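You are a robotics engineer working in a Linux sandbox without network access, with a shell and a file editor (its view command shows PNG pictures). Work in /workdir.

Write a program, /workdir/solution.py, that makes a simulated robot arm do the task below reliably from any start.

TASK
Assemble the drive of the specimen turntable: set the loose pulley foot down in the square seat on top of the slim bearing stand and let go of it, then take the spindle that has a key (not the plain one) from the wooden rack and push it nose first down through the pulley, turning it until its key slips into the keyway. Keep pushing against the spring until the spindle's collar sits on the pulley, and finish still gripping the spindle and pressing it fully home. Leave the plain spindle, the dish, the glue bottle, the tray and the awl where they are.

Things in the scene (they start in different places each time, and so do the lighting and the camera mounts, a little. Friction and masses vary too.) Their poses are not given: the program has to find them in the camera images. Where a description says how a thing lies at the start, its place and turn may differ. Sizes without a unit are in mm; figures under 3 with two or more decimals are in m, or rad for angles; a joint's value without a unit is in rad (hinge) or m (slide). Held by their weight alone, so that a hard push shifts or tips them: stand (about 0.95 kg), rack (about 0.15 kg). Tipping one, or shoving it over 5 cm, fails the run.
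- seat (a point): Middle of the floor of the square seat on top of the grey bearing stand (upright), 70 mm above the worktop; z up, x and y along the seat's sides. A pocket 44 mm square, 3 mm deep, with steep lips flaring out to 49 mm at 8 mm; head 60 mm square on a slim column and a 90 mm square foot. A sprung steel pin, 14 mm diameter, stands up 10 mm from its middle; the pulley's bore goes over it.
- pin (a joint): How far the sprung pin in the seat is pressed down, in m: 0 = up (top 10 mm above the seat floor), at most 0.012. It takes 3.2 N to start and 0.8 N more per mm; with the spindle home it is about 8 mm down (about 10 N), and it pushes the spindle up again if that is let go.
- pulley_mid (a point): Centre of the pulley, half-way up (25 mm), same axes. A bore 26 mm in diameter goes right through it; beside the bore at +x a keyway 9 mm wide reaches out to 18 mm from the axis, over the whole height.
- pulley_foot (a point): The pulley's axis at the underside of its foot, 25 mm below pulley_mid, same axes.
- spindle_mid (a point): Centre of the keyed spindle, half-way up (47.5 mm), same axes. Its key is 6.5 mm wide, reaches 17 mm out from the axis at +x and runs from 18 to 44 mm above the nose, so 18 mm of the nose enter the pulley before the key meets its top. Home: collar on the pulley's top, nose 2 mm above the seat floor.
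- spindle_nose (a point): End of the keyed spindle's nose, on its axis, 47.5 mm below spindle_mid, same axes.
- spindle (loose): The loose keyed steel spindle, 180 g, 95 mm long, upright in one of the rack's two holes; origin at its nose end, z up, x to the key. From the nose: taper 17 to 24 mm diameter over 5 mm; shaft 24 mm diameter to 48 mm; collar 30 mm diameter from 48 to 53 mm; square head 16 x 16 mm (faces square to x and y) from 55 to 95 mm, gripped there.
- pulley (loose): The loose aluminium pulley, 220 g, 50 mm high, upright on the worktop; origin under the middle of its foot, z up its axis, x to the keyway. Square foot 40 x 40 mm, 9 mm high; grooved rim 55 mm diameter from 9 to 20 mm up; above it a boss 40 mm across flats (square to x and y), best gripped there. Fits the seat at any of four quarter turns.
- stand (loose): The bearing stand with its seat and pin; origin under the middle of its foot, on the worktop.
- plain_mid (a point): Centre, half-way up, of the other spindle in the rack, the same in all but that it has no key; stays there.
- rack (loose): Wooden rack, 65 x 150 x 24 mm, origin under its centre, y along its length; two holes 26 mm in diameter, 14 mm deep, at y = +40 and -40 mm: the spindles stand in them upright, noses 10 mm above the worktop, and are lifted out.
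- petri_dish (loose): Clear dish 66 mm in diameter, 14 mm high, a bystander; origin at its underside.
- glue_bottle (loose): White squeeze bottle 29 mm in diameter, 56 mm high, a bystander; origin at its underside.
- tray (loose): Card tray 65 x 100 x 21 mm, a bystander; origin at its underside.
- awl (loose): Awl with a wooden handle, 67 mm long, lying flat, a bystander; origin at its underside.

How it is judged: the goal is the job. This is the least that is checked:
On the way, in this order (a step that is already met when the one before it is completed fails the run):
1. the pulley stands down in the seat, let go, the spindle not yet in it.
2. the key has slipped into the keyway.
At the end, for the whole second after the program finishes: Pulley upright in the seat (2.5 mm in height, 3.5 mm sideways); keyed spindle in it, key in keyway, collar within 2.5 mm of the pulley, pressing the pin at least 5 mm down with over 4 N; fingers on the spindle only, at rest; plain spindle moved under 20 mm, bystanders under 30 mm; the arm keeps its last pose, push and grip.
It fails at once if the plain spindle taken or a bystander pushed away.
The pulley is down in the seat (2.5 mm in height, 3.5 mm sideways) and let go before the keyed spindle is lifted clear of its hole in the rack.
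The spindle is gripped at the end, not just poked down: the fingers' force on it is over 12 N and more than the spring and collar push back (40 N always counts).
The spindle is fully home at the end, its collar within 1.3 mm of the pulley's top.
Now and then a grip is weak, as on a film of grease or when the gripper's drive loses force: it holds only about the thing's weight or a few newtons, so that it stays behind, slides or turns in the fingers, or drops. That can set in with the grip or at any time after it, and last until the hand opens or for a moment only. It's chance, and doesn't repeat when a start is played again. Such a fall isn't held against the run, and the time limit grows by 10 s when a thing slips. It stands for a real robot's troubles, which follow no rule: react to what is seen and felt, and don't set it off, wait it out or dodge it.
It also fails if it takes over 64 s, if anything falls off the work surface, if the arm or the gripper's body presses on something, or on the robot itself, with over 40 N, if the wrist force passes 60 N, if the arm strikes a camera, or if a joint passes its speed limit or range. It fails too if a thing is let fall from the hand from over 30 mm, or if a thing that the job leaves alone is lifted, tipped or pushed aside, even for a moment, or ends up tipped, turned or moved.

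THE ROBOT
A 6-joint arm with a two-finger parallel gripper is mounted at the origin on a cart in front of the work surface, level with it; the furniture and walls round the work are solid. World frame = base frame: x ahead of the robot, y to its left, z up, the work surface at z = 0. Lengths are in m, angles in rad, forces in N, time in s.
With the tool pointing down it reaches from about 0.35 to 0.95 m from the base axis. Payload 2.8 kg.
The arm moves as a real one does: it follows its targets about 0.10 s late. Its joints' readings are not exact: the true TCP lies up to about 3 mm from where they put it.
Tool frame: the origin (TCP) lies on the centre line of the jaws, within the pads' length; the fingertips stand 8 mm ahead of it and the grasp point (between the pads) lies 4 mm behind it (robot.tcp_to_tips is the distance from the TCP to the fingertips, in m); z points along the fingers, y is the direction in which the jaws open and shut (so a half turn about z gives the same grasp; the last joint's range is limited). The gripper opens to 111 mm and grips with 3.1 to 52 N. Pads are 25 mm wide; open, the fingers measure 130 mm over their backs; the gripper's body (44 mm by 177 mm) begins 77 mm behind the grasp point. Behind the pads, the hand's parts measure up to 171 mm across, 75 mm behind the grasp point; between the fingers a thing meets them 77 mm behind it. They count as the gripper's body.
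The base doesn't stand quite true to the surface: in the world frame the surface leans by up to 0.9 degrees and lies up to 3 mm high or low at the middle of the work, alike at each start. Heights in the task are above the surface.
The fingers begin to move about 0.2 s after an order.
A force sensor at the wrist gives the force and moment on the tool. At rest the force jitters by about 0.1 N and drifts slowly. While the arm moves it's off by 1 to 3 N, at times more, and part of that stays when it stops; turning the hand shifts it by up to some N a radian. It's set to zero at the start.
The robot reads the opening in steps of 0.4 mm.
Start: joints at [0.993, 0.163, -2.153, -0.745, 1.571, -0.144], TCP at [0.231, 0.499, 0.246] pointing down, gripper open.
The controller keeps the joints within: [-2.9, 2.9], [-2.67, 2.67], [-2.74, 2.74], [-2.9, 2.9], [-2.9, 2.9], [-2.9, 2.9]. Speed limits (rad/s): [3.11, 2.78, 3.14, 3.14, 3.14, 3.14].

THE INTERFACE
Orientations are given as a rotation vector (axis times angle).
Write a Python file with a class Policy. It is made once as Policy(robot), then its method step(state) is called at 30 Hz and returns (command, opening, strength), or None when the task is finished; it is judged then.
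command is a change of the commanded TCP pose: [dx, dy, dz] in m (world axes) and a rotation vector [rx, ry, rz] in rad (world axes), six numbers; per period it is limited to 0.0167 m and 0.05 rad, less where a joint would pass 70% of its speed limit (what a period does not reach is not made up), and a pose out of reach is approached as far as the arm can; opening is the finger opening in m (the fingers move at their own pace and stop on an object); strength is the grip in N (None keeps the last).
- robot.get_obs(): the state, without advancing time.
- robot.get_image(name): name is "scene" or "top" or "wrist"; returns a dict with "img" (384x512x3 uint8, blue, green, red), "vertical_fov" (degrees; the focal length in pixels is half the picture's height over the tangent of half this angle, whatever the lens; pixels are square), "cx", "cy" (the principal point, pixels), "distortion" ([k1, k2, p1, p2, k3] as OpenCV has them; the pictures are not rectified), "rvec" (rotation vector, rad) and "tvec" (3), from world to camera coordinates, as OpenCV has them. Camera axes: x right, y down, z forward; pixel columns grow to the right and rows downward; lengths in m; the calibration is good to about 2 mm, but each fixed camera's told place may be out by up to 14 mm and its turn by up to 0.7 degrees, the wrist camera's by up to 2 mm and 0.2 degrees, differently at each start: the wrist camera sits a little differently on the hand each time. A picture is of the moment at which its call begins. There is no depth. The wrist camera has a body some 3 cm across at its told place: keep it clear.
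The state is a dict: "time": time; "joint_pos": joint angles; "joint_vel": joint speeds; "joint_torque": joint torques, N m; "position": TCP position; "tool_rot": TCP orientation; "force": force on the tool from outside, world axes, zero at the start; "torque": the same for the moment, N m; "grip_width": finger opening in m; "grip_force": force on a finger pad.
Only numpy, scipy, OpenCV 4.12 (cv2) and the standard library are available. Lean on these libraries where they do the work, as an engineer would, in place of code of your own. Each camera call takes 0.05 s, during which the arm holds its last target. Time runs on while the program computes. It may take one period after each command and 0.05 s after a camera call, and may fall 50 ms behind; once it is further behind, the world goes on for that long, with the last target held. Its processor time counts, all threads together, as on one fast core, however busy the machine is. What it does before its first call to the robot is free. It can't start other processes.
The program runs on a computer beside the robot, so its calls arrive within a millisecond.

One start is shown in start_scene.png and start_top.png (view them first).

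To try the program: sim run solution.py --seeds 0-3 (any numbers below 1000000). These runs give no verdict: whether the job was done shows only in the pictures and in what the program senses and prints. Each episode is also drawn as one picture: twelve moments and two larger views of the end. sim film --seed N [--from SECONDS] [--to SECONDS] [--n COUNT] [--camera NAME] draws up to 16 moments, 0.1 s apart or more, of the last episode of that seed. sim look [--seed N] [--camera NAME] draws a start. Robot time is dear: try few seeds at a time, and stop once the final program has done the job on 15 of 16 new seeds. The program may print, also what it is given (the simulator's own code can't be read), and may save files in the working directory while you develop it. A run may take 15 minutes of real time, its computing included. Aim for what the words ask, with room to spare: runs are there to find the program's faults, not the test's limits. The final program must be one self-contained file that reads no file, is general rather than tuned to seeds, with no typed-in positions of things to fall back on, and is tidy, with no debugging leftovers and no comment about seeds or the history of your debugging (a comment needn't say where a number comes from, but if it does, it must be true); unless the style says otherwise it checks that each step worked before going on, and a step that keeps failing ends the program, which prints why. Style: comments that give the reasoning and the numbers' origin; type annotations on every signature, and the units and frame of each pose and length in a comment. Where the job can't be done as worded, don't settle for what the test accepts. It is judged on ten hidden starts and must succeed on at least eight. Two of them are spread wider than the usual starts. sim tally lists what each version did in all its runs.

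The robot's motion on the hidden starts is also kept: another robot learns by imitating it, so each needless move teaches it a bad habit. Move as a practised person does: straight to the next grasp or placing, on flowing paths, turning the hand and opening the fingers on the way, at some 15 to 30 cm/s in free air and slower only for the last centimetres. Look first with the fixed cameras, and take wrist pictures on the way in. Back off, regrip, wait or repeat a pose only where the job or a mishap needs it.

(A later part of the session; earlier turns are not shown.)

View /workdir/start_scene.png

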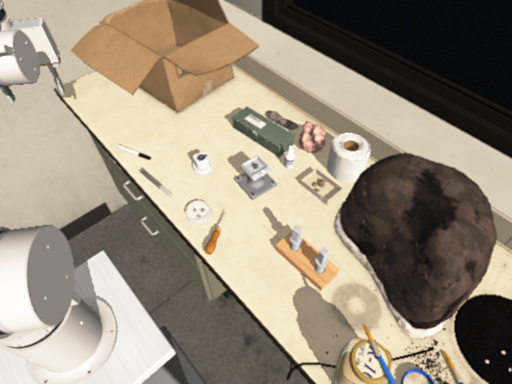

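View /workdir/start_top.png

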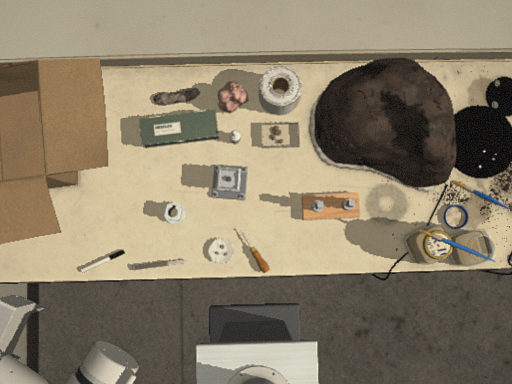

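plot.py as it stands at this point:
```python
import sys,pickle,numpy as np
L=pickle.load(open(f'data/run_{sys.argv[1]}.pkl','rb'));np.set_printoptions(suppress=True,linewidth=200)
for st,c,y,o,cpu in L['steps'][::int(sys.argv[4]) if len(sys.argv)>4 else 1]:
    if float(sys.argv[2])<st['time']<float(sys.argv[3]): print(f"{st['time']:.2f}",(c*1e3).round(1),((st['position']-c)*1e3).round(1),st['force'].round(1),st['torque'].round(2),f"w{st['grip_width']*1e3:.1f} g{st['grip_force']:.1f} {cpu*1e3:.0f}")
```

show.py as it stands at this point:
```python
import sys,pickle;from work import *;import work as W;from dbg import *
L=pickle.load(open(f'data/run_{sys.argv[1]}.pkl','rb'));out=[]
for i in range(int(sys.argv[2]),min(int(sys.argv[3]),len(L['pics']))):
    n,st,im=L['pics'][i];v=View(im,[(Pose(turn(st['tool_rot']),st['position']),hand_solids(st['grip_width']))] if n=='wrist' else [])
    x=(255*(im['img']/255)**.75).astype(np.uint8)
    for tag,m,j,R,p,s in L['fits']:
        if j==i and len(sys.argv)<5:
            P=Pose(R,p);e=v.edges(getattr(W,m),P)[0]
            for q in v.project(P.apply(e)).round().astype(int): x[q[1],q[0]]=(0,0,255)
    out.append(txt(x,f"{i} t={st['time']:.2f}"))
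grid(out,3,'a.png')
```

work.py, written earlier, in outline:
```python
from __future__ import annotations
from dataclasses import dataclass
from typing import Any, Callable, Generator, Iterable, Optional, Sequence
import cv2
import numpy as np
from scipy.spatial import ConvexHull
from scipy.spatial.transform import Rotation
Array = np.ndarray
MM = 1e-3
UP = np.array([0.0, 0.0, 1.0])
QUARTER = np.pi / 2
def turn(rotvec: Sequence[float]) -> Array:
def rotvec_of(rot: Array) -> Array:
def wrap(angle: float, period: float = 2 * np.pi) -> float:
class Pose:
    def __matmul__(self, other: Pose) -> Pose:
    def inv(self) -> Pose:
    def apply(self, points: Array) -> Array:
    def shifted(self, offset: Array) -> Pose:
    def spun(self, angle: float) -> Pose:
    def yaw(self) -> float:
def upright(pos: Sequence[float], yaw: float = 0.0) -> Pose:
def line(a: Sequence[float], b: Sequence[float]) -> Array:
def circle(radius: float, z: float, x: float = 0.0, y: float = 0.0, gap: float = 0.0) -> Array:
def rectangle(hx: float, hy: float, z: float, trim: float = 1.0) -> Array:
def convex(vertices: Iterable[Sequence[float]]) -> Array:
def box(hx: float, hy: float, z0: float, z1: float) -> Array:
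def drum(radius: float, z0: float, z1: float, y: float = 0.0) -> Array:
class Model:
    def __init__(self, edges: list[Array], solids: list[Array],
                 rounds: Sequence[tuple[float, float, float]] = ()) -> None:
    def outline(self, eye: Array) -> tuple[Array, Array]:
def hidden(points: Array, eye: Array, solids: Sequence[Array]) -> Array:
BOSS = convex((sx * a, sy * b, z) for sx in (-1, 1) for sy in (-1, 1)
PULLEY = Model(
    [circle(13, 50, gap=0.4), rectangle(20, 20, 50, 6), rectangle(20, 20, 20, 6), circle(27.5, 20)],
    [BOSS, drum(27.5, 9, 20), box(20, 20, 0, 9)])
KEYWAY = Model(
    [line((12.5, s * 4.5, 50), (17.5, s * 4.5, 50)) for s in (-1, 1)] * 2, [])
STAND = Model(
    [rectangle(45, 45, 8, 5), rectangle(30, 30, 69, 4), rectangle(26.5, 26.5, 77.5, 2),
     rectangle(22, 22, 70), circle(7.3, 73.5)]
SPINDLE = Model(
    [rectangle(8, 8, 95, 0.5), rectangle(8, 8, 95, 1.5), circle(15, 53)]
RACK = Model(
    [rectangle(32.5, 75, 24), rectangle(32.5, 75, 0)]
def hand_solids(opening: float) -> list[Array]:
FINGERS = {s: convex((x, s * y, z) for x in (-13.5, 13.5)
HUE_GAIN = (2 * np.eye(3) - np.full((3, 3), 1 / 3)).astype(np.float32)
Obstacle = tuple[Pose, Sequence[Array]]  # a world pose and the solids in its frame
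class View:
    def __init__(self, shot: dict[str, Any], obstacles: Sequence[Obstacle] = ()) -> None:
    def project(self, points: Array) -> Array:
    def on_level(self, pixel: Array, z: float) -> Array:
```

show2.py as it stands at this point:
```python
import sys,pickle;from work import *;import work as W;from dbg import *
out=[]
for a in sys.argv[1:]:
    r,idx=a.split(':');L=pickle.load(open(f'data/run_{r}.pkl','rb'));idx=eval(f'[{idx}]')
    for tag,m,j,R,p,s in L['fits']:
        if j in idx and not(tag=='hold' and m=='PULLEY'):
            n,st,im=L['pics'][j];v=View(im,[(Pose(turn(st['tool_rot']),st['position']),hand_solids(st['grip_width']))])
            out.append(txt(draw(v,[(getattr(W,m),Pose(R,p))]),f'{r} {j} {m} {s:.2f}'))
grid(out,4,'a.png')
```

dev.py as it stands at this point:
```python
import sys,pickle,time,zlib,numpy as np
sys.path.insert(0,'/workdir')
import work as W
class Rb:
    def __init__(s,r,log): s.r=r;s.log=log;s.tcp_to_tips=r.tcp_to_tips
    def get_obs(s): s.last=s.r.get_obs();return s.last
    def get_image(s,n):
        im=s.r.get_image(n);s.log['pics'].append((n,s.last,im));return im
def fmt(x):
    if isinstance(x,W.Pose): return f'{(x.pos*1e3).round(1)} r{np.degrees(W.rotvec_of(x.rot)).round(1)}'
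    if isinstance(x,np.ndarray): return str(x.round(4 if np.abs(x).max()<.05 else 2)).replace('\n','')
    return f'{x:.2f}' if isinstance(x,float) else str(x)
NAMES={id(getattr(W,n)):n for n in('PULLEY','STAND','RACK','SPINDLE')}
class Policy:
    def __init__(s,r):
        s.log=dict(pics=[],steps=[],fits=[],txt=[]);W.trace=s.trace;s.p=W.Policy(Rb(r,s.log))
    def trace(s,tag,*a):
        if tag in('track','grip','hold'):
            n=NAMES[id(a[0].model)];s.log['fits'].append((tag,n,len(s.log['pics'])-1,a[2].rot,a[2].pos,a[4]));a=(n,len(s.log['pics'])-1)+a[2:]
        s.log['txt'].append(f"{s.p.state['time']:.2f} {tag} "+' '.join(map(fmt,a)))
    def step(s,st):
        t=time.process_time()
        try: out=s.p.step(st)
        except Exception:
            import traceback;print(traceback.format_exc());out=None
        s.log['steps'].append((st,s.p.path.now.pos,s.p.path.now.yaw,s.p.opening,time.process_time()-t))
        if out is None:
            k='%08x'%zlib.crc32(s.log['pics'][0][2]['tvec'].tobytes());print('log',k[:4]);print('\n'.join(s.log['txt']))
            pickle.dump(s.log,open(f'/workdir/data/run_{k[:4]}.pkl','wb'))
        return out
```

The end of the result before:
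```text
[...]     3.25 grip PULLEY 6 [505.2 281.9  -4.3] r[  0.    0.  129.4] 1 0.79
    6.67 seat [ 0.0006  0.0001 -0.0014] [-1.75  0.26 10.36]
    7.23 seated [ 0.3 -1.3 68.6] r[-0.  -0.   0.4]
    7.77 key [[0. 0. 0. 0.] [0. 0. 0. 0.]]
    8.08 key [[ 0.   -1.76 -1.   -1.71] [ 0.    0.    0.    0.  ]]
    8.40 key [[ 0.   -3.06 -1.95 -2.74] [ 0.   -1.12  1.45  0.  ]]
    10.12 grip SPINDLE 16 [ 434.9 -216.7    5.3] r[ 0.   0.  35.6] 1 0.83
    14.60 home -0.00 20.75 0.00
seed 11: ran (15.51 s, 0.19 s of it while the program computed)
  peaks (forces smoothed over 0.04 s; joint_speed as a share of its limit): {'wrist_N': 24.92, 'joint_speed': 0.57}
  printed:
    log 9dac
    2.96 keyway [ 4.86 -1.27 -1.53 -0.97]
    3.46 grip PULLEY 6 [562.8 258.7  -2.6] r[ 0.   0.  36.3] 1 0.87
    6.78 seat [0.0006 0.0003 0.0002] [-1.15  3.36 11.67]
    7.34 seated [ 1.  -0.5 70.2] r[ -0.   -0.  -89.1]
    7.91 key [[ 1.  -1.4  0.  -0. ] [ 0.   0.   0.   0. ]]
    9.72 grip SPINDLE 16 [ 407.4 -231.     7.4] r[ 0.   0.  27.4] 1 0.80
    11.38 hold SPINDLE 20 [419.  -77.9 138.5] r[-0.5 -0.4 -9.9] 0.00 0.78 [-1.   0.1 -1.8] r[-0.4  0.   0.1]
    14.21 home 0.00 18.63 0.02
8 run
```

```bash
cd /workdir; grep -A75 "log 3773" o1.txt | grep -v track | head -40; python3 plot.py 3773 3.6 5.0; echo; python3 plot.py 3773 13.2 17 2; echo; grep -A70 "log 26e8" o1.txt | awk '$1>7.2' | head -40;  python3 plot.py 26e8 11.8 17 2; python3 show.py 26e8 12 24 x
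```

View /workdir/a.png

```text
    log 3773
    3.22 keyway [ 3.72 -0.01 -0.83 -0.54]
    3.72 grip PULLEY 6 [572.8 193.1  -4.8] r[-0.   0.  57.3] 1 0.90
    4.17 hold PULLEY 7 [573.9 193.5  13.9] r[-1.   2.1 58. ] 1 0.23 [-1.2  0.3 -0.6] r[-0.2  1.6  0.5]
    5.42 find 0.78 [576.1 193.2  -4.8] r[-0.   0.  57.8] 0.00 [549.   -7.8  65.2] r[ 0.   0.  75.4]
    7.00 keyway [ 3.21 -0.87 -1.27 -0.13]
    7.50 grip PULLEY 13 [575.2 194.3  -5. ] r[-0.   0.  58.7] 1 0.93
    7.95 hold PULLEY 14 [578.1 194.2  14.7] r[-0.3  0.8 58.3] 1 0.95 [-0.1 -0.2 -0.1] r[-0.3  0.2 -0.2]
    8.43 hold PULLEY 15 [577.8 169.2  90.1] r[-0.5  0.1 48.8] 1 0.95 [-0.1 -0.3 -0.2] r[-0.5  0.1 -0.5]
    8.82 hold PULLEY 16 [564.7 101.8  93.5] r[ 0.1  1.  25.3] 1 0.90 [-0.1 -0.2 -0.1] r[-0.3  0.2 -0.3]
    9.23 hold PULLEY 17 [559.1  25.4  93.9] r[ 0.2  0.9 -1.1] 1 0.90 [-0.  -0.3  0.3] r[-0.4  0.2 -0.5]
    10.48 seat [0.0005 0.0003 0.0006] [0.63 0.14 4.08]
    11.05 seated [ 0.5 -0.4 70.6] r[ -0.    0.  -89.8]
    11.65 key [[ 0.99 -0.99 -0.15  0.  ] [ 0.    0.    0.    0.  ]]
    13.33 grip SPINDLE 23 [ 476.  -203.4    3.9] r[  0.    0.  -11.7] 1 0.89
    13.78 hold SPINDLE 24 [ 472.2 -201.1   16.9] r[  0.6   1.2 -11.5] 1 0.90 [-0.6  0.3 -2.7] r[0.1 0.7 0.3]
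    13.87 hold SPINDLE 24 [ 473.7 -202.1   18.3] r[  0.2   0.7 -11.2] 1.00 0.90 [-0.4  0.2 -3.1] r[0.1 0.4 0.4]
    14.27 hold SPINDLE 25 [ 473.2 -201.9   86.7] r[  0.3   0.4 -11.5] 1 0.88 [-0.3  0.1 -0.4] r[ 0.1  0.1 -0.2]
seed 5: ran (15.95 s, 0.23 s of it while the program computed)
  peaks (forces smoothed over 0.04 s; joint_speed as a share of its limit): {'wrist_N': 20.41, 'joint_speed': 0.53}
  printed:
    log ff5d
    2.93 keyway [ 5.24 -0.46 -0.94 -0.83]
    3.43 grip PULLEY 6 [485.6 211.7  -2.1] r[-0.   0.  72.3] 1 0.80
    3.88 hold PULLEY 7 [487.5 211.3  14.4] r[-0.1  0.7 72.3] 1 0.89 [-0.   0.1 -0.1] r[ 0.2 -0.  -0. ]
    4.40 hold PULLEY 8 [492.4 193.2  94.2] r[-0.4  0.  63. ] 1 0.84 [-0.   0.   0.4] r[ 0.1  0.2 -0.2]
    4.85 hold PULLEY 9 [497.5 121.8  93.5] r[ 0.2  0.7 34.7] 1 0.88 [-0.1  0.  -0.3] r[ 0.   0.  -0.1]
    5.27 hold PULLEY 10 [506.5  56.5  94.4] r[0.3 0.7 8.5] 1 0.87 [ 0.1 -0.1  0.4] r[-0.1  0.1 -0.1]
    6.52 seat [0.001  0.0001 0.0013] [-2.67  0.07 15.04]
    7.08 seated [ 0.8 -1.8 71.3] r[ -0.   -0.  -90.6]
    7.68 key [[0. 0. 0. 0.] [0. 0. 0. 0.]]
    8.07 key [[ 0.   -1.45  1.   -1.62] [ 0.    0.    0.    0.  ]]
    9.67 grip SPINDLE 16 [ 376.4 -254.5    6.2] r[ 0.  0. 26.] 1 0.86
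    10.12 hold SPINDLE 17 [ 372.8 -250.7   18.7] r[ 0.9  0.2 25.6] 1 0.87 [-0.4  0.3 -1. ] r[ 0.2 -0.1 -0.3]
    10.70 hold SPINDLE 18 [ 384.4 -233.3  133.7] r[ 0.1 -0.5 22.7] 1 0.86 [-0.3  0.3 -1.1] r[ 0.2 -0.2 -0.2]
    11.25 hold SPINDLE 19 [ 445.3 -114.   135.8] r[ 0.3 -0.6  7.3] 1 0.87 [-0.2  0.5 -0.9] r[ 0.3 -0.2 -0.1]
    11.67 hold SPINDLE 20 [492.1 -21.8 135.6] r[ 0.6 -0.6 -4.6] 1 0.87 [-0.3  0.7 -0.9] r[ 0.4 -0.1  0. ]
    14.65 home -0.00 22.09 0.01
seed 6: ran (17.07 s, 0.12 s of it while the program computed)
  peaks (forces smoothed over 0.04 s; joint_speed as a share of its limit): {'wrist_N': 25.21, 'joint_speed': 0.41}
3.62 [571.6 193.6  28.2] [ 0.2 -1.2 -0.7] [0.2 0.1 0. ] [ 0.01 -0.   -0.  ] w44.6 g0.0 1
3.65 [571.6 193.6  28.2] [ 0.1 -1.1 -0.7] [-0.3  0.4 -0.4] [ 0.03  0.02 -0.  ] w40.4 g0.0 0
3.68 [571.6 193.6  28.2] [ 0.1 -1.1 -0.7] [ 0.2 -0.3 -0.1] [-0.09  0.04  0.01] w39.7 g47.9 0
3.72 [571.6 193.6  29. ] [ 0.1 -1.1 -1.5] [ 0.2  0.3 -0.5] [ 0.06 -0.01 -0.  ] w39.7 g47.9 41
3.80 [571.6 193.6  30. ] [ 0.1 -1.1 -2.5] [ 0.2  0.2 -0.4] [ 0.05 -0.02 -0.  ] w39.7 g47.9 0
3.83 [571.6 193.6  31.3] [ 0.1 -1.1 -3.8] [-0.5  1.6  1.8] [0.26 0.12 0.01] w39.7 g48.0 0
3.87 [571.6 193.6  33. ] [ 0.1 -1.  -5.4] [-0.1 -0.4 -1.6] [-0.06  0.04  0.01] w40.1 g25.1 0
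3.90 [571.6 193.6  34.8] [ 0.2 -0.7 -6.7] [-0.2  0.  -3.1] [-0.01  0.01 -0.  ] w40.1 g21.5 0
3.93 [571.6 193.6  36.7] [ 0.7 -0.3 -7.4] [-0.2 -0.2 -2.9] [-0.02  0.04  0.01] w40.1 g20.7 0
3.97 [571.6 193.6  38.8] [ 1.2  0.  -7.7] [ 0.2 -0.1 -2.4] [ 0.02 -0.    0.  ] w40.1 g20.5 0
4.00 [571.6 193.6  41.5] [ 1.4  0.3 -8.5] [-0.  -0.3 -2.7] [-0.    0.02 -0.  ] w40.1 g20.5 0
4.03 [571.6 193.6  45. ] [ 1.6  0.4 -9.9] [-0.1 -0.1 -3.1] [0.   0.04 0.01] w40.1 g20.5 0
4.07 [571.6 193.6  49.2] [  1.9   0.6 -11.5] [-0.4  0.2 -3.1] [ 0.01  0.04 -0.01] w40.1 g20.5 0
4.10 [571.6 193.6  53.9] [  2.2   0.7 -13.2] [ 0.   0.  -3.1] [0.01 0.03 0.  ] w40.1 g20.5 0
4.13 [571.6 193.6  62.7] [  2.6   0.8 -18.7] [ 0.1 -0.3 -3.1] [0.01 0.03 0.01] w39.7 g20.5 0
4.17 [571.6 193.6  71.6] [  2.9   0.9 -23.7] [-0.2 -0.9 -2.5] [ 0.01  0.02 -0.01] w39.7 g20.5 33
4.25 [571.6 193.6  72.8] [  4.1   1.2 -11.8] [ 0.1 -0.4 -0.6] [-0.02 -0.01 -0.01] w28.7 g0.0 0
4.28 [571.6 193.6  75.8] [ 4.8  1.3 -9.2] [ 0.8 -0.1 -0.9] [ 0.   -0.01 -0.  ] w20.4 g0.0 0
4.32 [571.6 193.6  79.6] [ 5.   1.4 -8. ] [ 0.  -0.2 -0.7] [-0.    0.02  0.  ] w12.5 g0.0 0
4.35 [571.6 193.6  83.4] [ 5.2  1.4 -7.3] [0.  0.1 0.1] [ 0.01 -0.01 -0.  ] w6.0 g0.0 1
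4.38 [571.6 193.6  86.4] [ 5.1  1.4 -6.5] [0.1 0.2 0.4] [ 0.   -0.   -0.01] w3.0 g0.0 0
4.42 [571.6 193.6  87.6] [ 4.5  1.3 -4.6] [0.1 0.  0.4] [ 0.   -0.01 -0.  ] w1.5 g0.0 0
4.45 [571.6 193.6  87.6] [ 3.7  1.1 -2. ] [-0.1 -0.2 -0.1] [ 0.    0.02 -0.01] w0.8 g0.0 0
4.48 [571.6 193.6  87.6] [3.2 1.  0.4] [-0.3  0.1 -0.3] [0.   0.02 0.01] w2.3 g0.0 0
4.52 [571.6 193.6  87.6] [3.  1.  2.7] [-0.2  0.3  0.4] [0.   0.02 0.01] w4.9 g0.0 0
4.55 [571.6 193.6  87.6] [3.  1.  4.2] [0.2 0.4 0.4] [ 0.01 -0.01 -0.01] w8.3 g0.0 0
4.58 [571.6 193.6  87.6] [2.9 0.9 4.8] [0.1 0.2 0.6] [ 0.01 -0.    0.01] w12.1 g0.0 0
4.62 [571.6 193.6  87.6] [2.5 0.9 4.5] [-0.   0.1 -0.6] [-0.    0.02  0.  ] w15.9 g0.0 0
4.65 [571.6 193.6  87.6] [2.1 0.8 4.1] [ 0.2  0.2 -0.2] [0.   0.01 0.  ] w20.0 g0.0 0
4.68 [571.6 193.6  87.6] [1.9 0.7 3.9] [ 0.2 -0.  -0.4] [0.01 0.01 0.  ] w24.2 g0.0 0
4.72 [571.6 193.6  87.6] [1.7 0.7 3.8] [-0.   0.  -0.1] [0.01 0.   0.01] w28.4 g0.0 0
4.75 [571.6 193.6  87.6] [1.6 0.7 3.7] [ 0.2  0.2 -0. ] [0.01 0.01 0.  ] w32.1 g0.0 0
4.78 [571.6 193.6  87.6] [1.5 0.7 3.7] [-0.   0.1  0.1] [ 0.    0.01 -0.  ] w36.3 g0.0 0
4.82 [571.6 193.6  87.6] [1.5 0.7 3.7] [0.2 0.1 0. ] [ 0.01 -0.   -0.  ] w40.4 g0.0 0
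4.85 [571.6 193.6  88.5] [1.4 0.6 2.6] [0.2 0.1 0.3] [ 0.01  0.   -0.01] w44.6 g0.0 1
4.88 [571.6 193.6  91.1] [ 1.3  0.6 -0.2] [0.  0.1 0.1] [ 0.01  0.01 -0.  ] w48.8 g0.0 0
4.92 [571.6 193.6  95.1] [ 1.2  0.6 -4.5] [0.6 0.4 0.2] [ 0.01 -0.02 -0.  ] w52.9 g0.0 0
4.95 [571.6 193.6 100.3] [  0.6   0.5 -10.2] [0.4 0.4 0.7] [ 0.02 -0.03 -0.01] w57.1 g0.0 0
4.98 [571.6 193.6 106.4] [ -0.5   0.3 -17.3] [ 0.   0.2 -0.5] [ 0.01 -0.02  0.  ] w60.9 g0.0 0

13.27 [ 476.2 -202.6   74.9] [0.1 0.4 0.2] [-0.1  0.5  0.4] [ 0.02  0.01 -0.01] w18.5 g0.0 0
13.33 [ 476.2 -202.6   75.7] [ 0.1  0.3 -0.5] [-0.1  0.6 -0. ] [ 0.06 -0.01  0.  ] w15.9 g48.0 42
13.45 [ 476.2 -202.6   78.1] [ 0.1  0.3 -2.9] [0.2 0.5 0.1] [ 0.06 -0.    0.  ] w15.9 g48.0 0
13.52 [ 476.2 -202.6   81.5] [ 0.2  0.2 -5.9] [ 0.1  0.4 -2. ] [ 0.01  0.02 -0.01] w15.9 g48.0 1
13.58 [ 476.2 -202.6   85.5] [ 0.4  0.1 -7.8] [ 0.1  0.7 -2. ] [ 0.01 -0.01 -0.  ] w15.9 g22.0 0
13.65 [ 476.2 -202.6   92.8] [ -0.1   0.3 -12. ] [-0.1  0.5 -2.1] [ 0.02 -0.   -0.  ] w15.9 g14.1 0
13.72 [ 476.2 -202.6  104.3] [ -0.5   0.5 -18.5] [ 0.5 -0.2 -2.3] [-0.12 -0.14 -0.  ] w15.9 g48.0 0
13.78 [ 476.2 -202.6  129. ] [ -1.5   1.2 -36.3] [ 0.1  0.1 -2.2] [-0.03 -0.06 -0.01] w15.9 g48.0 29
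13.90 [ 476.2 -202.6  138.3] [ -3.7   2.5 -25.1] [ 0.5  0.6 -1.6] [-0.01 -0.05  0.  ] w15.9 g48.0 1
13.97 [ 476.2 -202.6  148.3] [ -4.    2.7 -21.5] [-0.5  1.1 -1.7] [0.05 0.06 0.01] w15.9 g48.0 0
14.03 [ 476.2 -202.6  158.3] [ -2.6   1.9 -18. ] [ 0.2  0.5 -0.5] [-0.01 -0.04 -0.01] w15.9 g48.0 0
14.10 [ 476.2 -202.6  160. ] [-2.7  2.  -9.9] [ 0.3  1.1 -2. ] [ 0.03  0.01 -0.  ] w15.9 g48.0 0
14.17 [ 476.2 -202.6  160. ] [-2.4  1.7 -1.4] [ 0.4  0.4 -0.7] [ 0.03  0.02 -0.  ] w15.9 g48.0 0
14.23 [ 476.2 -202.6  160. ] [-1.3  1.1  3.1] [ 0.1  0.4 -0.1] [ 0.02 -0.01 -0.  ] w15.9 g48.0 0
14.35 [ 476.2 -202.6  159.6] [-0.9  0.8  3.1] [-0.   0.5 -1.7] [ 0.02  0.02 -0.01] w15.9 g48.0 0
14.42 [ 476.2 -202.6  157.6] [-0.7  0.7  4.2] [ 0.3  0.4 -1.4] [ 0.01 -0.01 -0.  ] w15.9 g48.0 0
14.48 [ 476.2 -202.6  154. ] [-0.9  0.8  6.1] [ 0.3  0.1 -0.7] [ 0.   -0.01 -0.  ] w15.9 g48.0 0
14.55 [ 476.2 -202.6  149.4] [-1.3  1.1  7.8] [-0.4  0.8 -1.9] [ 0.05  0.07 -0.  ] w15.9 g48.0 0
14.62 [ 476.2 -202.6  144.7] [ 0.5 -0.  10.1] [ 0.   0.4 -0.7] [ 0.03 -0.    0.  ] w15.9 g48.0 0
14.68 [ 476.2 -202.6  140. ] [ 2.2 -1.1 11.1] [ 0.2  0.5 -1.5] [-0.01 -0.03  0.  ] w15.9 g48.0 1
14.75 [ 476.2 -202.6  135.4] [ 2.5 -1.3 10.6] [ 0.5  0.1 -1.5] [ 0.   -0.01 -0.01] w15.9 g48.0 1
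14.82 [ 476.2 -202.6  130.7] [ 1.6 -0.7  9.3] [-0.   0.1 -1.9] [0.04 0.01 0.  ] w15.9 g48.0 0
14.88 [ 476.2 -202.6  126. ] [ 0.9 -0.3  8.7] [ 0.4  0.6 -2.1] [0.03 0.   0.  ] w15.9 g48.0 0
14.95 [ 476.2 -202.6  121.4] [ 0.7 -0.1  8.7] [-0.1  0.4 -1.6] [ 0.01  0.   -0.  ] w15.9 g48.0 0
15.02 [ 476.2 -202.6  116.7] [ 0.6 -0.1  8.9] [ 0.   0.2 -1.7] [ 0.02  0.02 -0.  ] w15.9 g48.0 0
15.08 [ 476.2 -202.6  112. ] [ 0.5 -0.   9. ] [-0.1  0.3 -1.7] [ 0.01  0.01 -0.01] w15.9 g48.0 0
15.15 [ 476.2 -202.6  107.4] [ 0.4 -0.   9.1] [ 0.1  0.5 -2. ] [ 0.01  0.01 -0.  ] w15.9 g48.0 0
15.22 [ 476.2 -202.6  102.7] [0.3 0.  9. ] [ 0.1  0.4 -1.7] [ 0.01  0.01 -0.01] w15.9 g48.0 0
15.28 [ 476.2 -202.6   98. ] [0.3 0.1 9. ] [ 0.2  0.  -1.3] [ 0.02  0.   -0.  ] w15.9 g48.0 0
15.35 [ 476.2 -202.6   94.4] [0.2 0.1 7.9] [ 0.3 -0.2 -1.6] [ 0.01  0.01 -0.  ] w15.9 g48.0 0
15.42 [ 476.2 -202.6   92. ] [0.1 0.2 5.7] [ 0.2  0.2 -1.2] [ 0.01 -0.01 -0.01] w15.9 g48.0 1
15.48 [ 476.2 -202.6   90.2] [-0.2  0.4  3.4] [-0.3  0.3 -1.8] [0.02 0.   0.  ] w15.9 g48.0 0
15.55 [ 476.2 -202.6   88.9] [-0.4  0.5  2. ] [ 0.   0.2 -1.9] [ 0.02  0.01 -0.  ] w15.9 g48.0 0
15.62 [ 476.2 -202.6   87.6] [-0.2  0.4  2.1] [ 0.   0.3 -1.8] [0.02 0.   0.  ] w15.9 g48.0 1
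15.68 [ 476.2 -202.6   86.3] [0.1 0.2 2.8] [ 0.1  0.2 -1.4] [ 0.02  0.   -0.  ] w15.9 g48.0 0
15.75 [ 476.2 -202.6   85.1] [ 0.4 -0.   3.4] [-0.1  0.5 -1.3] [ 0.02 -0.   -0.01] w15.9 g48.0 0
15.82 [ 476.2 -202.6   83.8] [ 0.5 -0.   3.6] [-0.2  0.4 -1.5] [ 0.02  0.01 -0.01] w15.9 g48.0 1
15.88 [ 476.2 -202.6   82.6] [ 0.4 -0.   3.5] [ 0.  -0.1 -1.2] [ 0.02  0.01 -0.01] w15.9 g48.0 0
15.95 [ 476.2 -202.6   81.3] [0.3 0.1 3.4] [ 0.1  0.2 -1.9] [0.03 0.   0.  ] w15.9 g48.0 0
16.02 [ 476.2 -202.6   80. ] [0.3 0.1 3.2] [-0.1  0.1 -1.7] [ 0.01  0.   -0.01] w15.9 g48.0 0
16.08 [ 476.2 -202.6   78.7] [0.2 0.1 3.1] [-0.1  0.3 -1.5] [ 0.01  0.   -0.01] w15.9 g48.0 0
16.15 [ 476.2 -202.6   77.4] [0.2 0.1 3. ] [-0.2  0.3 -1.3] [ 0.01  0.01 -0.  ] w15.9 g48.0 1
16.22 [ 476.2 -202.6   76.1] [0.2 0.2 2.9] [-0.1  0.4 -1.7] [ 0.03  0.02 -0.  ] w15.9 g48.0 1
16.28 [ 476.2 -202.6   78.5] [ 0.8 -0.2 -0. ] [-3.4  2.7 15.9] [ 0.62  0.86 -0.  ] w15.9 g48.0 0
16.35 [ 476.2 -202.6   78.5] [ 1.  -0.3 -0.1] [-4.2  3.1 20.6] [ 0.83  1.09 -0.01] w15.9 g48.0 0
16.42 [ 476.2 -202.6   78.5] [ 1.  -0.3 -0.1] [-4.4  3.3 20.9] [0.8 1.1 0. ] w15.9 g48.0 0
16.48 [ 476.2 -202.6   78.5] [ 0.7 -0.2 -0.4] [-2.1  0.8 -2.2] [ 0.05  0.17 -0.01] w17.0 g0.0 0
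16.55 [ 476.2 -202.6   78.5] [ 0.8 -0.2 -0.3] [ 0.3 -0.1  0.7] [-0.01 -0.02  0.  ] w23.4 g0.0 0

    log 26e8
    7.63 key [[0. 0. 0. 0.] [0. 0. 0. 0.]]
    7.95 track RACK 13 [ 397.9 -278.4   -2.7] r[  0.   -0.  167.8] 0.71 0.90
    8.07 key [[0. 0. 0. 0.] [0. 0. 0. 0.]]
    8.30 track RACK 14 [ 397.8 -278.1   -2.7] r[  0.   -0.  167.6] 0.87 0.93
    8.42 track SPINDLE 14 [ 407.  -239.7    7.4] r[  -0.     0.  -170.2] 1.00 0.84
    8.45 key [[ 0.    0.    0.    0.  ] [ 0.   -0.92 -1.   -0.53]]
    9.62 track RACK 15 [ 398.6 -276.3   -2.6] r[  0.   -0.  167.9] 1.00 0.92
    9.70 track SPINDLE 15 [ 391.1 -315.2    8.4] r[  -0.     0.  -167.9] 1.00 0.79
    9.77 track SPINDLE 15 [ 408.1 -237.1    8.4] r[  -0.     0.  -170.5] 1.00 0.68
    9.80 key [[ 0.    0.    0.44 -0.96] [ 0.   -0.92 -1.   -0.53]]
    10.60 track RACK 16 [ 399.  -277.1   -1.6] r[  0.   -0.  167.3] 1.00 0.91
    10.68 track SPINDLE 16 [ 391.  -316.1    8.7] r[  -0.    -0.  -166.4] 1.00 0.84
    10.75 track SPINDLE 16 [ 408.3 -238.7    8.7] r[  -0.     0.  -170.7] 1.00 0.87
    10.78 key [[ 0.    0.    1.05 -2.04] [ 0.   -0.92 -1.   -0.53]]
    11.15 track SPINDLE 17 [ 390.8 -316.6    8.7] r[ 0.  0. 15.] 1.00 0.84
    11.97 grip SPINDLE 18 [ 391.5 -316.5    8.7] r[ 0.   0.  14.9] 1 0.78
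    12.42 hold SPINDLE 19 [ 387.4 -314.    21.5] r[ 0.8  0.5 14.6] 1 0.84 [-0.7  0.2 -0.7] r[ 0.1  0.2 -0.2]
    12.87 hold SPINDLE 20 [ 388.6 -315.7   83.5] r[ 0.1  0.1 14.9] 1 0.84 [-0.9  0.3 -0.8] r[0.2 0.3 0.1]
seed 10: ran (15.9 s, 0.22 s of it while the program computed)
  peaks (forces smoothed over 0.04 s; joint_speed as a share of its limit): {'wrist_N': 19.52, 'joint_speed': 0.46}
  printed:
    log e25e
    7.23 track PULLEY 11 [548.2 -77.8  64.3] r[ 0.  -0.  78.7] 1.00 0.70
    7.23 seated [ 0.3 -1.3 68.6] r[-0.  -0.   0.4]
    7.65 track RACK 12 [ 430.5 -256.3   -4.3] r[ -0.   -0.  175.5] 0.79 0.90
    7.77 key [[0. 0. 0. 0.] [0. 0. 0. 0.]]
    7.93 track RACK 13 [ 429.9 -256.5   -4.3] r[ -0.   -0.  175.7] 0.90 0.91
    8.02 track SPINDLE 13 [ 427.4 -296.     5.5] r[   0.    0. -144.] 1.00 0.85
    8.08 key [[ 0.   -1.76 -1.   -1.71] [ 0.    0.    0.    0.  ]]
    8.22 track RACK 14 [ 429.4 -256.3   -4.6] r[  0.   -0.  175.8] 0.93 0.88
    8.30 track SPINDLE 14 [ 426.9 -296.5    5.3] r[  -0.     0.  -146.4] 1.00 0.85
    8.37 track SPINDLE 14 [ 433.2 -217.1    5.3] r[   0.    0. -145.] 1.00 0.71
    8.40 key [[ 0.   -3.06 -1.95 -2.74] [ 0.   -1.12  1.45  0.  ]]
    9.30 track SPINDLE 15 [ 434.1 -216.8    5.3] r[ 0.   0.  34.7] 1.00 0.77
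    10.12 grip SPINDLE 16 [ 434.9 -216.7    5.3] r[ 0.   0.  35.6] 1 0.83
    10.57 hold SPINDLE 17 [ 430.2 -212.8   17.5] r[ 0.6  0.7 35.5] 1 0.86 [ 0.2  0.1 -0.4] r[-0.1 -0.2 -0.3]
    11.05 hold SPINDLE 18 [ 439.2 -203.3  119.9] r[ 0.   0.4 38.9] 1 0.85 [ 0.1  0.1 -0.6] r[-0.1 -0.1 -0.2]
    11.13 track PULLEY 18 [548.7 -75.8  64.3] r[ 0. -0. 79.] 1.00 0.83
    11.40 hold SPINDLE 19 [ 488.9 -143.2  133.7] r[ 0.   0.2 58.1] 1 0.85 [ 0.4  0.4 -0.5] r[ 0.1 -0.2 -0.3]
11.87 [ 390.4 -315.1   79.7] [-0.7 -1.3  0.2] [-0.2 -0.4  0.3] [-0.   -0.01  0.01] w22.7 g0.0 0
11.93 [ 390.4 -315.1   79.7] [-0.4 -0.7  0.2] [-0.3 -0.7 -0.3] [0.02 0.03 0.01] w15.9 g47.9 0
12.05 [ 390.4 -315.1   81.5] [-0.   0.  -1.6] [-0.4 -0.7  0.1] [-0.07  0.02  0.01] w15.9 g47.9 0
12.12 [ 390.4 -315.1   84.4] [ 0.1  0.2 -4.6] [-0.4 -0.1 -2.2] [0.   0.03 0.  ] w15.9 g41.2 0
12.18 [ 390.4 -315.1   88.2] [ 0.4 -0.  -6.7] [-0.3 -0.3 -1.6] [-0.03  0.03  0.  ] w15.9 g29.4 0
12.25 [ 390.4 -315.1   93.3] [ 0.2  0.4 -9.4] [-0.1 -0.5 -2.6] [ 0.01 -0.    0.01] w15.9 g28.9 0
12.32 [ 390.4 -315.1  102.8] [ -0.1   0.8 -14.8] [-0.1 -0.1 -2.1] [-0.01 -0.01  0.  ] w15.9 g28.8 0
12.38 [ 390.4 -315.1  120.6] [ -0.8   1.6 -27. ] [ 0.3  0.1 -2.4] [-0.01 -0.02  0.01] w15.9 g28.8 0
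12.50 [ 390.4 -315.1  134.8] [ -3.4   4.5 -24.4] [-0.8  0.8 -2.7] [0.09 0.08 0.01] w15.9 g28.8 0
12.57 [ 390.4 -315.1  144.4] [ -2.8   3.8 -20.5] [-0.6 -0.  -1.5] [0.02 0.01 0.01] w15.9 g28.8 1
12.63 [ 390.4 -315.1  154.1] [ -2.    2.9 -17.8] [ 0.3 -0.1 -1.3] [-0.02 -0.02  0.  ] w15.9 g28.8 0
12.70 [ 390.4 -315.1  155.8] [-2.   2.9 -9.9] [-0.1 -0.2 -1.8] [ 0.03  0.02 -0.  ] w15.9 g28.8 0
12.77 [ 390.4 -315.1  155.8] [-1.6  2.5 -1.2] [-0.1 -0.5 -1.4] [0.03 0.01 0.01] w15.9 g28.8 0
12.83 [ 390.4 -315.1  155.8] [-0.7  1.5  3.4] [-0.2 -0.5 -0.6] [-0.   -0.01  0.01] w15.9 g28.8 0
12.95 [ 390.4 -315.1  155.4] [-0.5  1.2  3.2] [-0.3 -0.2 -1.7] [ 0.01  0.01 -0.  ] w15.9 g28.8 0
13.02 [ 390.4 -315.1  153.4] [-0.4  1.1  4.2] [ 0.  -0.4 -1.5] [0.   0.   0.01] w15.9 g28.8 0
13.08 [ 390.4 -315.1  149.8] [-0.6  1.3  6. ] [-0.3  0.  -1.1] [-0.   -0.    0.01] w15.9 g28.8 1
13.15 [ 390.4 -315.1  145.2] [-0.8  1.6  7.7] [-0.9 -0.  -1.9] [0.05 0.03 0.01] w15.9 g28.8 1
13.22 [ 390.4 -315.1  140.5] [ 0.6  0.  10.1] [-0.5 -0.7 -1. ] [ 0.02  0.   -0.  ] w15.9 g28.8 0
13.28 [ 390.4 -315.1  135.8] [ 2.  -1.5 11.1] [ 0.2 -0.5 -0.9] [-0.01 -0.02  0.01] w15.9 g28.8 0
13.35 [ 390.4 -315.1  131.2] [ 2.1 -1.7 10.5] [-0.2 -0.7 -1.6] [-0.01 -0.02  0.01] w15.9 g28.8 0
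13.42 [ 390.4 -315.1  126.5] [ 1.4 -0.9  9.2] [-0.4 -0.2 -1.8] [0.02 0.01 0.01] w15.9 g28.8 0
13.48 [ 390.4 -315.1  121.8] [ 0.9 -0.3  8.6] [-0.5  0.3 -2. ] [ 0.02  0.01 -0.  ] w15.9 g28.8 0
13.55 [ 390.4 -315.1  117.2] [ 0.7 -0.1  8.6] [-0.2  0.1 -1.5] [0.01 0.01 0.01] w15.9 g28.8 0
13.62 [ 390.4 -315.1  112.5] [0.6 0.  8.8] [-0.  -0.2 -1.7] [0.01 0.   0.01] w15.9 g28.8 0
13.68 [ 390.4 -315.1  107.8] [0.6 0.1 9. ] [-0.  -0.2 -1.5] [ 0.01  0.   -0.  ] w15.9 g28.8 0
13.75 [ 390.4 -315.1  103.2] [0.5 0.1 9.1] [ 0.  -0.1 -1.7] [ 0. -0.  0.] w15.9 g28.8 1
13.82 [ 390.4 -315.1   98.7] [0.4 0.2 8.9] [-0.3  0.1 -1.7] [0.01 0.   0.02] w15.9 g28.8 0
13.88 [ 390.4 -315.1   95.4] [0.4 0.3 7.5] [-0.1 -0.2 -1.3] [0.   0.   0.01] w15.9 g28.8 1
13.95 [ 390.4 -315.1   93.1] [0.2 0.5 5.1] [-0.2 -0.2 -1.4] [0.01 0.   0.  ] w15.9 g28.8 0
14.02 [ 390.4 -315.1   91.5] [-0.1  0.8  2.9] [-0.5 -0.1 -1.6] [0.01 0.01 0.01] w15.9 g28.8 0
14.08 [ 390.4 -315.1   90.1] [-0.1  0.8  1.9] [-0.4  0.1 -1.6] [0.01 0.01 0.  ] w15.9 g28.8 0
14.15 [ 390.4 -315.1   88.8] [0.1 0.6 2.2] [-0.3 -0.2 -1.6] [0.   0.01 0.  ] w15.9 g28.8 1
14.22 [ 390.4 -315.1   87.5] [0.3 0.3 3. ] [-0.1 -0.2 -1.6] [0.01 0.01 0.01] w15.9 g28.8 0
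14.28 [ 390.4 -315.1   86.2] [0.5 0.1 3.7] [-0.2 -0.1 -1.6] [ 0.01 -0.01  0.01] w15.9 g28.8 1
14.35 [ 390.4 -315.1   84.9] [0.6 0.1 3.8] [-0.  -0.2 -1.7] [0.01 0.01 0.  ] w15.9 g28.8 1
14.42 [ 390.4 -315.1   83.5] [0.5 0.1 3.7] [ 0.  -0.2 -1.8] [0.02 0.01 0.01] w15.9 g28.8 1
14.48 [ 390.4 -315.1   82.3] [0.4 0.2 3.3] [-0.1 -0.2 -1.5] [0.01 0.01 0.  ] w15.9 g28.8 0
14.55 [ 390.4 -315.1   81. ] [0.3 0.3 3.1] [ 0.1 -0.1 -1.4] [0.01 0.   0.01] w15.9 g28.8 0
14.62 [ 390.4 -315.1   79.7] [0.3 0.4 3. ] [-0.1 -0.4 -1.7] [0.   0.01 0.  ] w15.9 g28.8 0
14.68 [ 390.4 -315.1   78.4] [0.3 0.4 3. ] [-0.4 -0.3 -1.6] [ 0.01 -0.    0.01] w15.9 g28.8 0
14.75 [ 390.4 -315.1   77.1] [0.3 0.4 3. ] [-0.3 -0.4 -1.5] [0.01 0.01 0.01] w15.9 g28.8 0
14.82 [ 390.4 -315.1   79.5] [ 0.5  0.2 -0.5] [-0.2  0.   3.1] [0.16 0.04 0.  ] w15.9 g28.8 0
14.88 [ 390.4 -315.1   79.5] [ 0.4  0.3 -1.1] [-0.1 -0.6  0.8] [-0.08 -0.    0.01] w15.9 g28.8 0
14.95 [ 390.4 -315.1   79.5] [ 0.4  0.3 -1.1] [-0.2 -0.6  0.8] [-0.08 -0.01  0.01] w15.9 g28.8 0
15.02 [ 390.4 -315.1   79.5] [ 0.3  0.3 -1.1] [-0.4  0.  -0. ] [0.02 0.01 0.01] w17.4 g0.0 0
15.08 [ 390.4 -315.1   79.5] [ 0.4  0.3 -1. ] [-0.2 -0.  -0.2] [ 0.   -0.    0.01] w23.4 g0.0 0
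```

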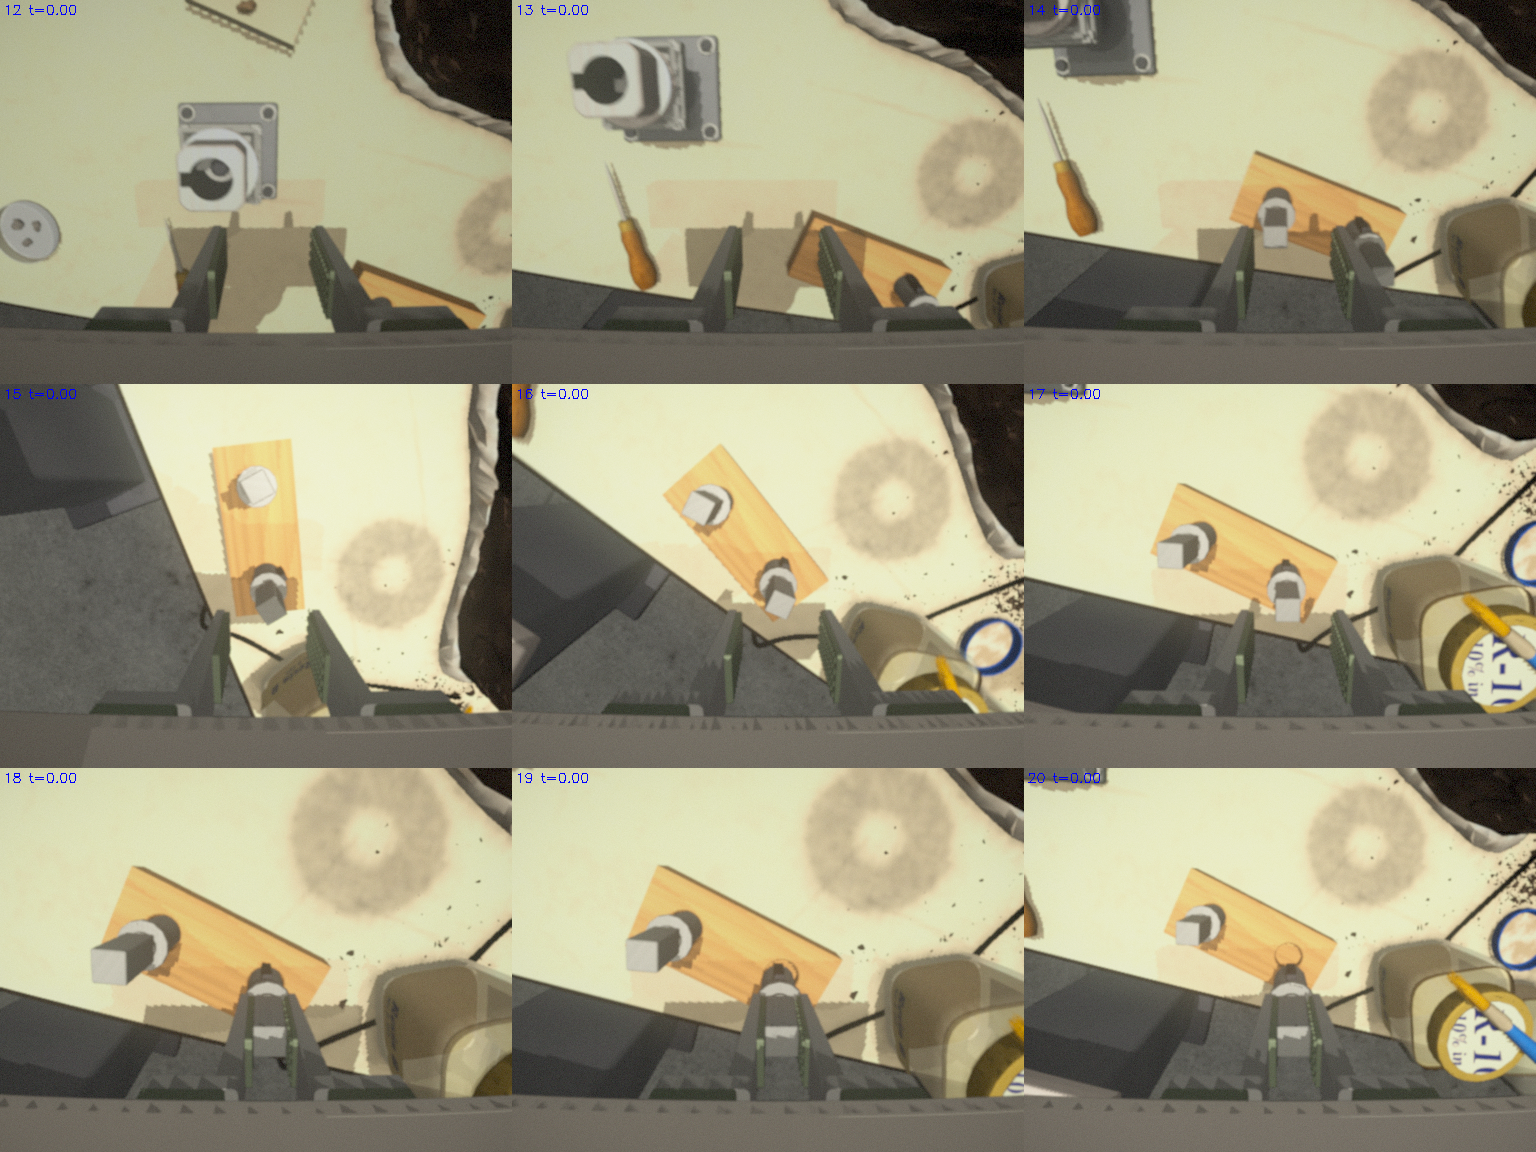

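```bash
cd /workdir; cat > t5.py <<'E'
from work import *;import pickle,sys
np.set_printoptions(suppress=True,linewidth=200)
L=pickle.load(open('data/run_3773.pkl','rb'))
M=np.array([0.07631564,-0.00324457,-0.1540903])
C=np.array([Pose(turn(s[0]['tool_rot']),s[0]['position']).apply(M) for s in L['steps']]);T=[s[0]['time'] for s in L['steps']]
for i,(n,_,im) in enumerate(L['pics'][2:]):
    e=View(im).eye;d=np.linalg.norm(C-e,axis=1);print(i+2,round(T[d.argmin()],2),round(d.min()*1e3,2),end=' | ')
cpu=np.array([s[4] for s in L['steps']]);print(np.sort(cpu)[::-1][:30].round(3))
E
python3 t5.py; python3 - <<'E'
import re
s=open('/workdir/dev.py').read()
s=s.replace("        t=time.process_time()\n","        t=time.process_time();s.p.robot.last=st\n")
open('/workdir/dev.py','w').write(s)
E
python3 show2.py 3773:23,24,25 9dac:16,17,20 5717:16,20 26e8:18,19 fa88:15,19
```

View /workdir/a.png

```text
2 1.32 0.0 | 3 1.83 0.0 | 4 2.35 0.0 | 5 2.83 0.0 | 6 3.72 0.0 | 7 4.17 0.0 | 8 5.42 0.0 | 9 5.87 0.0 | 10 6.05 0.0 | 11 6.23 0.0 | 12 6.62 0.0 | 13 7.5 0.0 | 14 7.95 0.0 | 15 8.43 0.0 | 16 8.82 0.0 | 17 9.23 0.0 | 18 11.05 0.0 | 19 11.5 0.0 | 20 11.82 0.0 | 21 12.13 0.0 | 22 12.52 0.0 | 23 13.33 0.0 | 24 13.78 0.0 | 25 14.27 0.0 | [0.752 0.131 0.082 0.059 0.058 0.054 0.052 0.05  0.047 0.045 0.045 0.043 0.042 0.041 0.039 0.037 0.037 0.035 0.034 0.033 0.032 0.03  0.029 0.029 0.027 0.025 0.021 0.019 0.01  0.009]
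```

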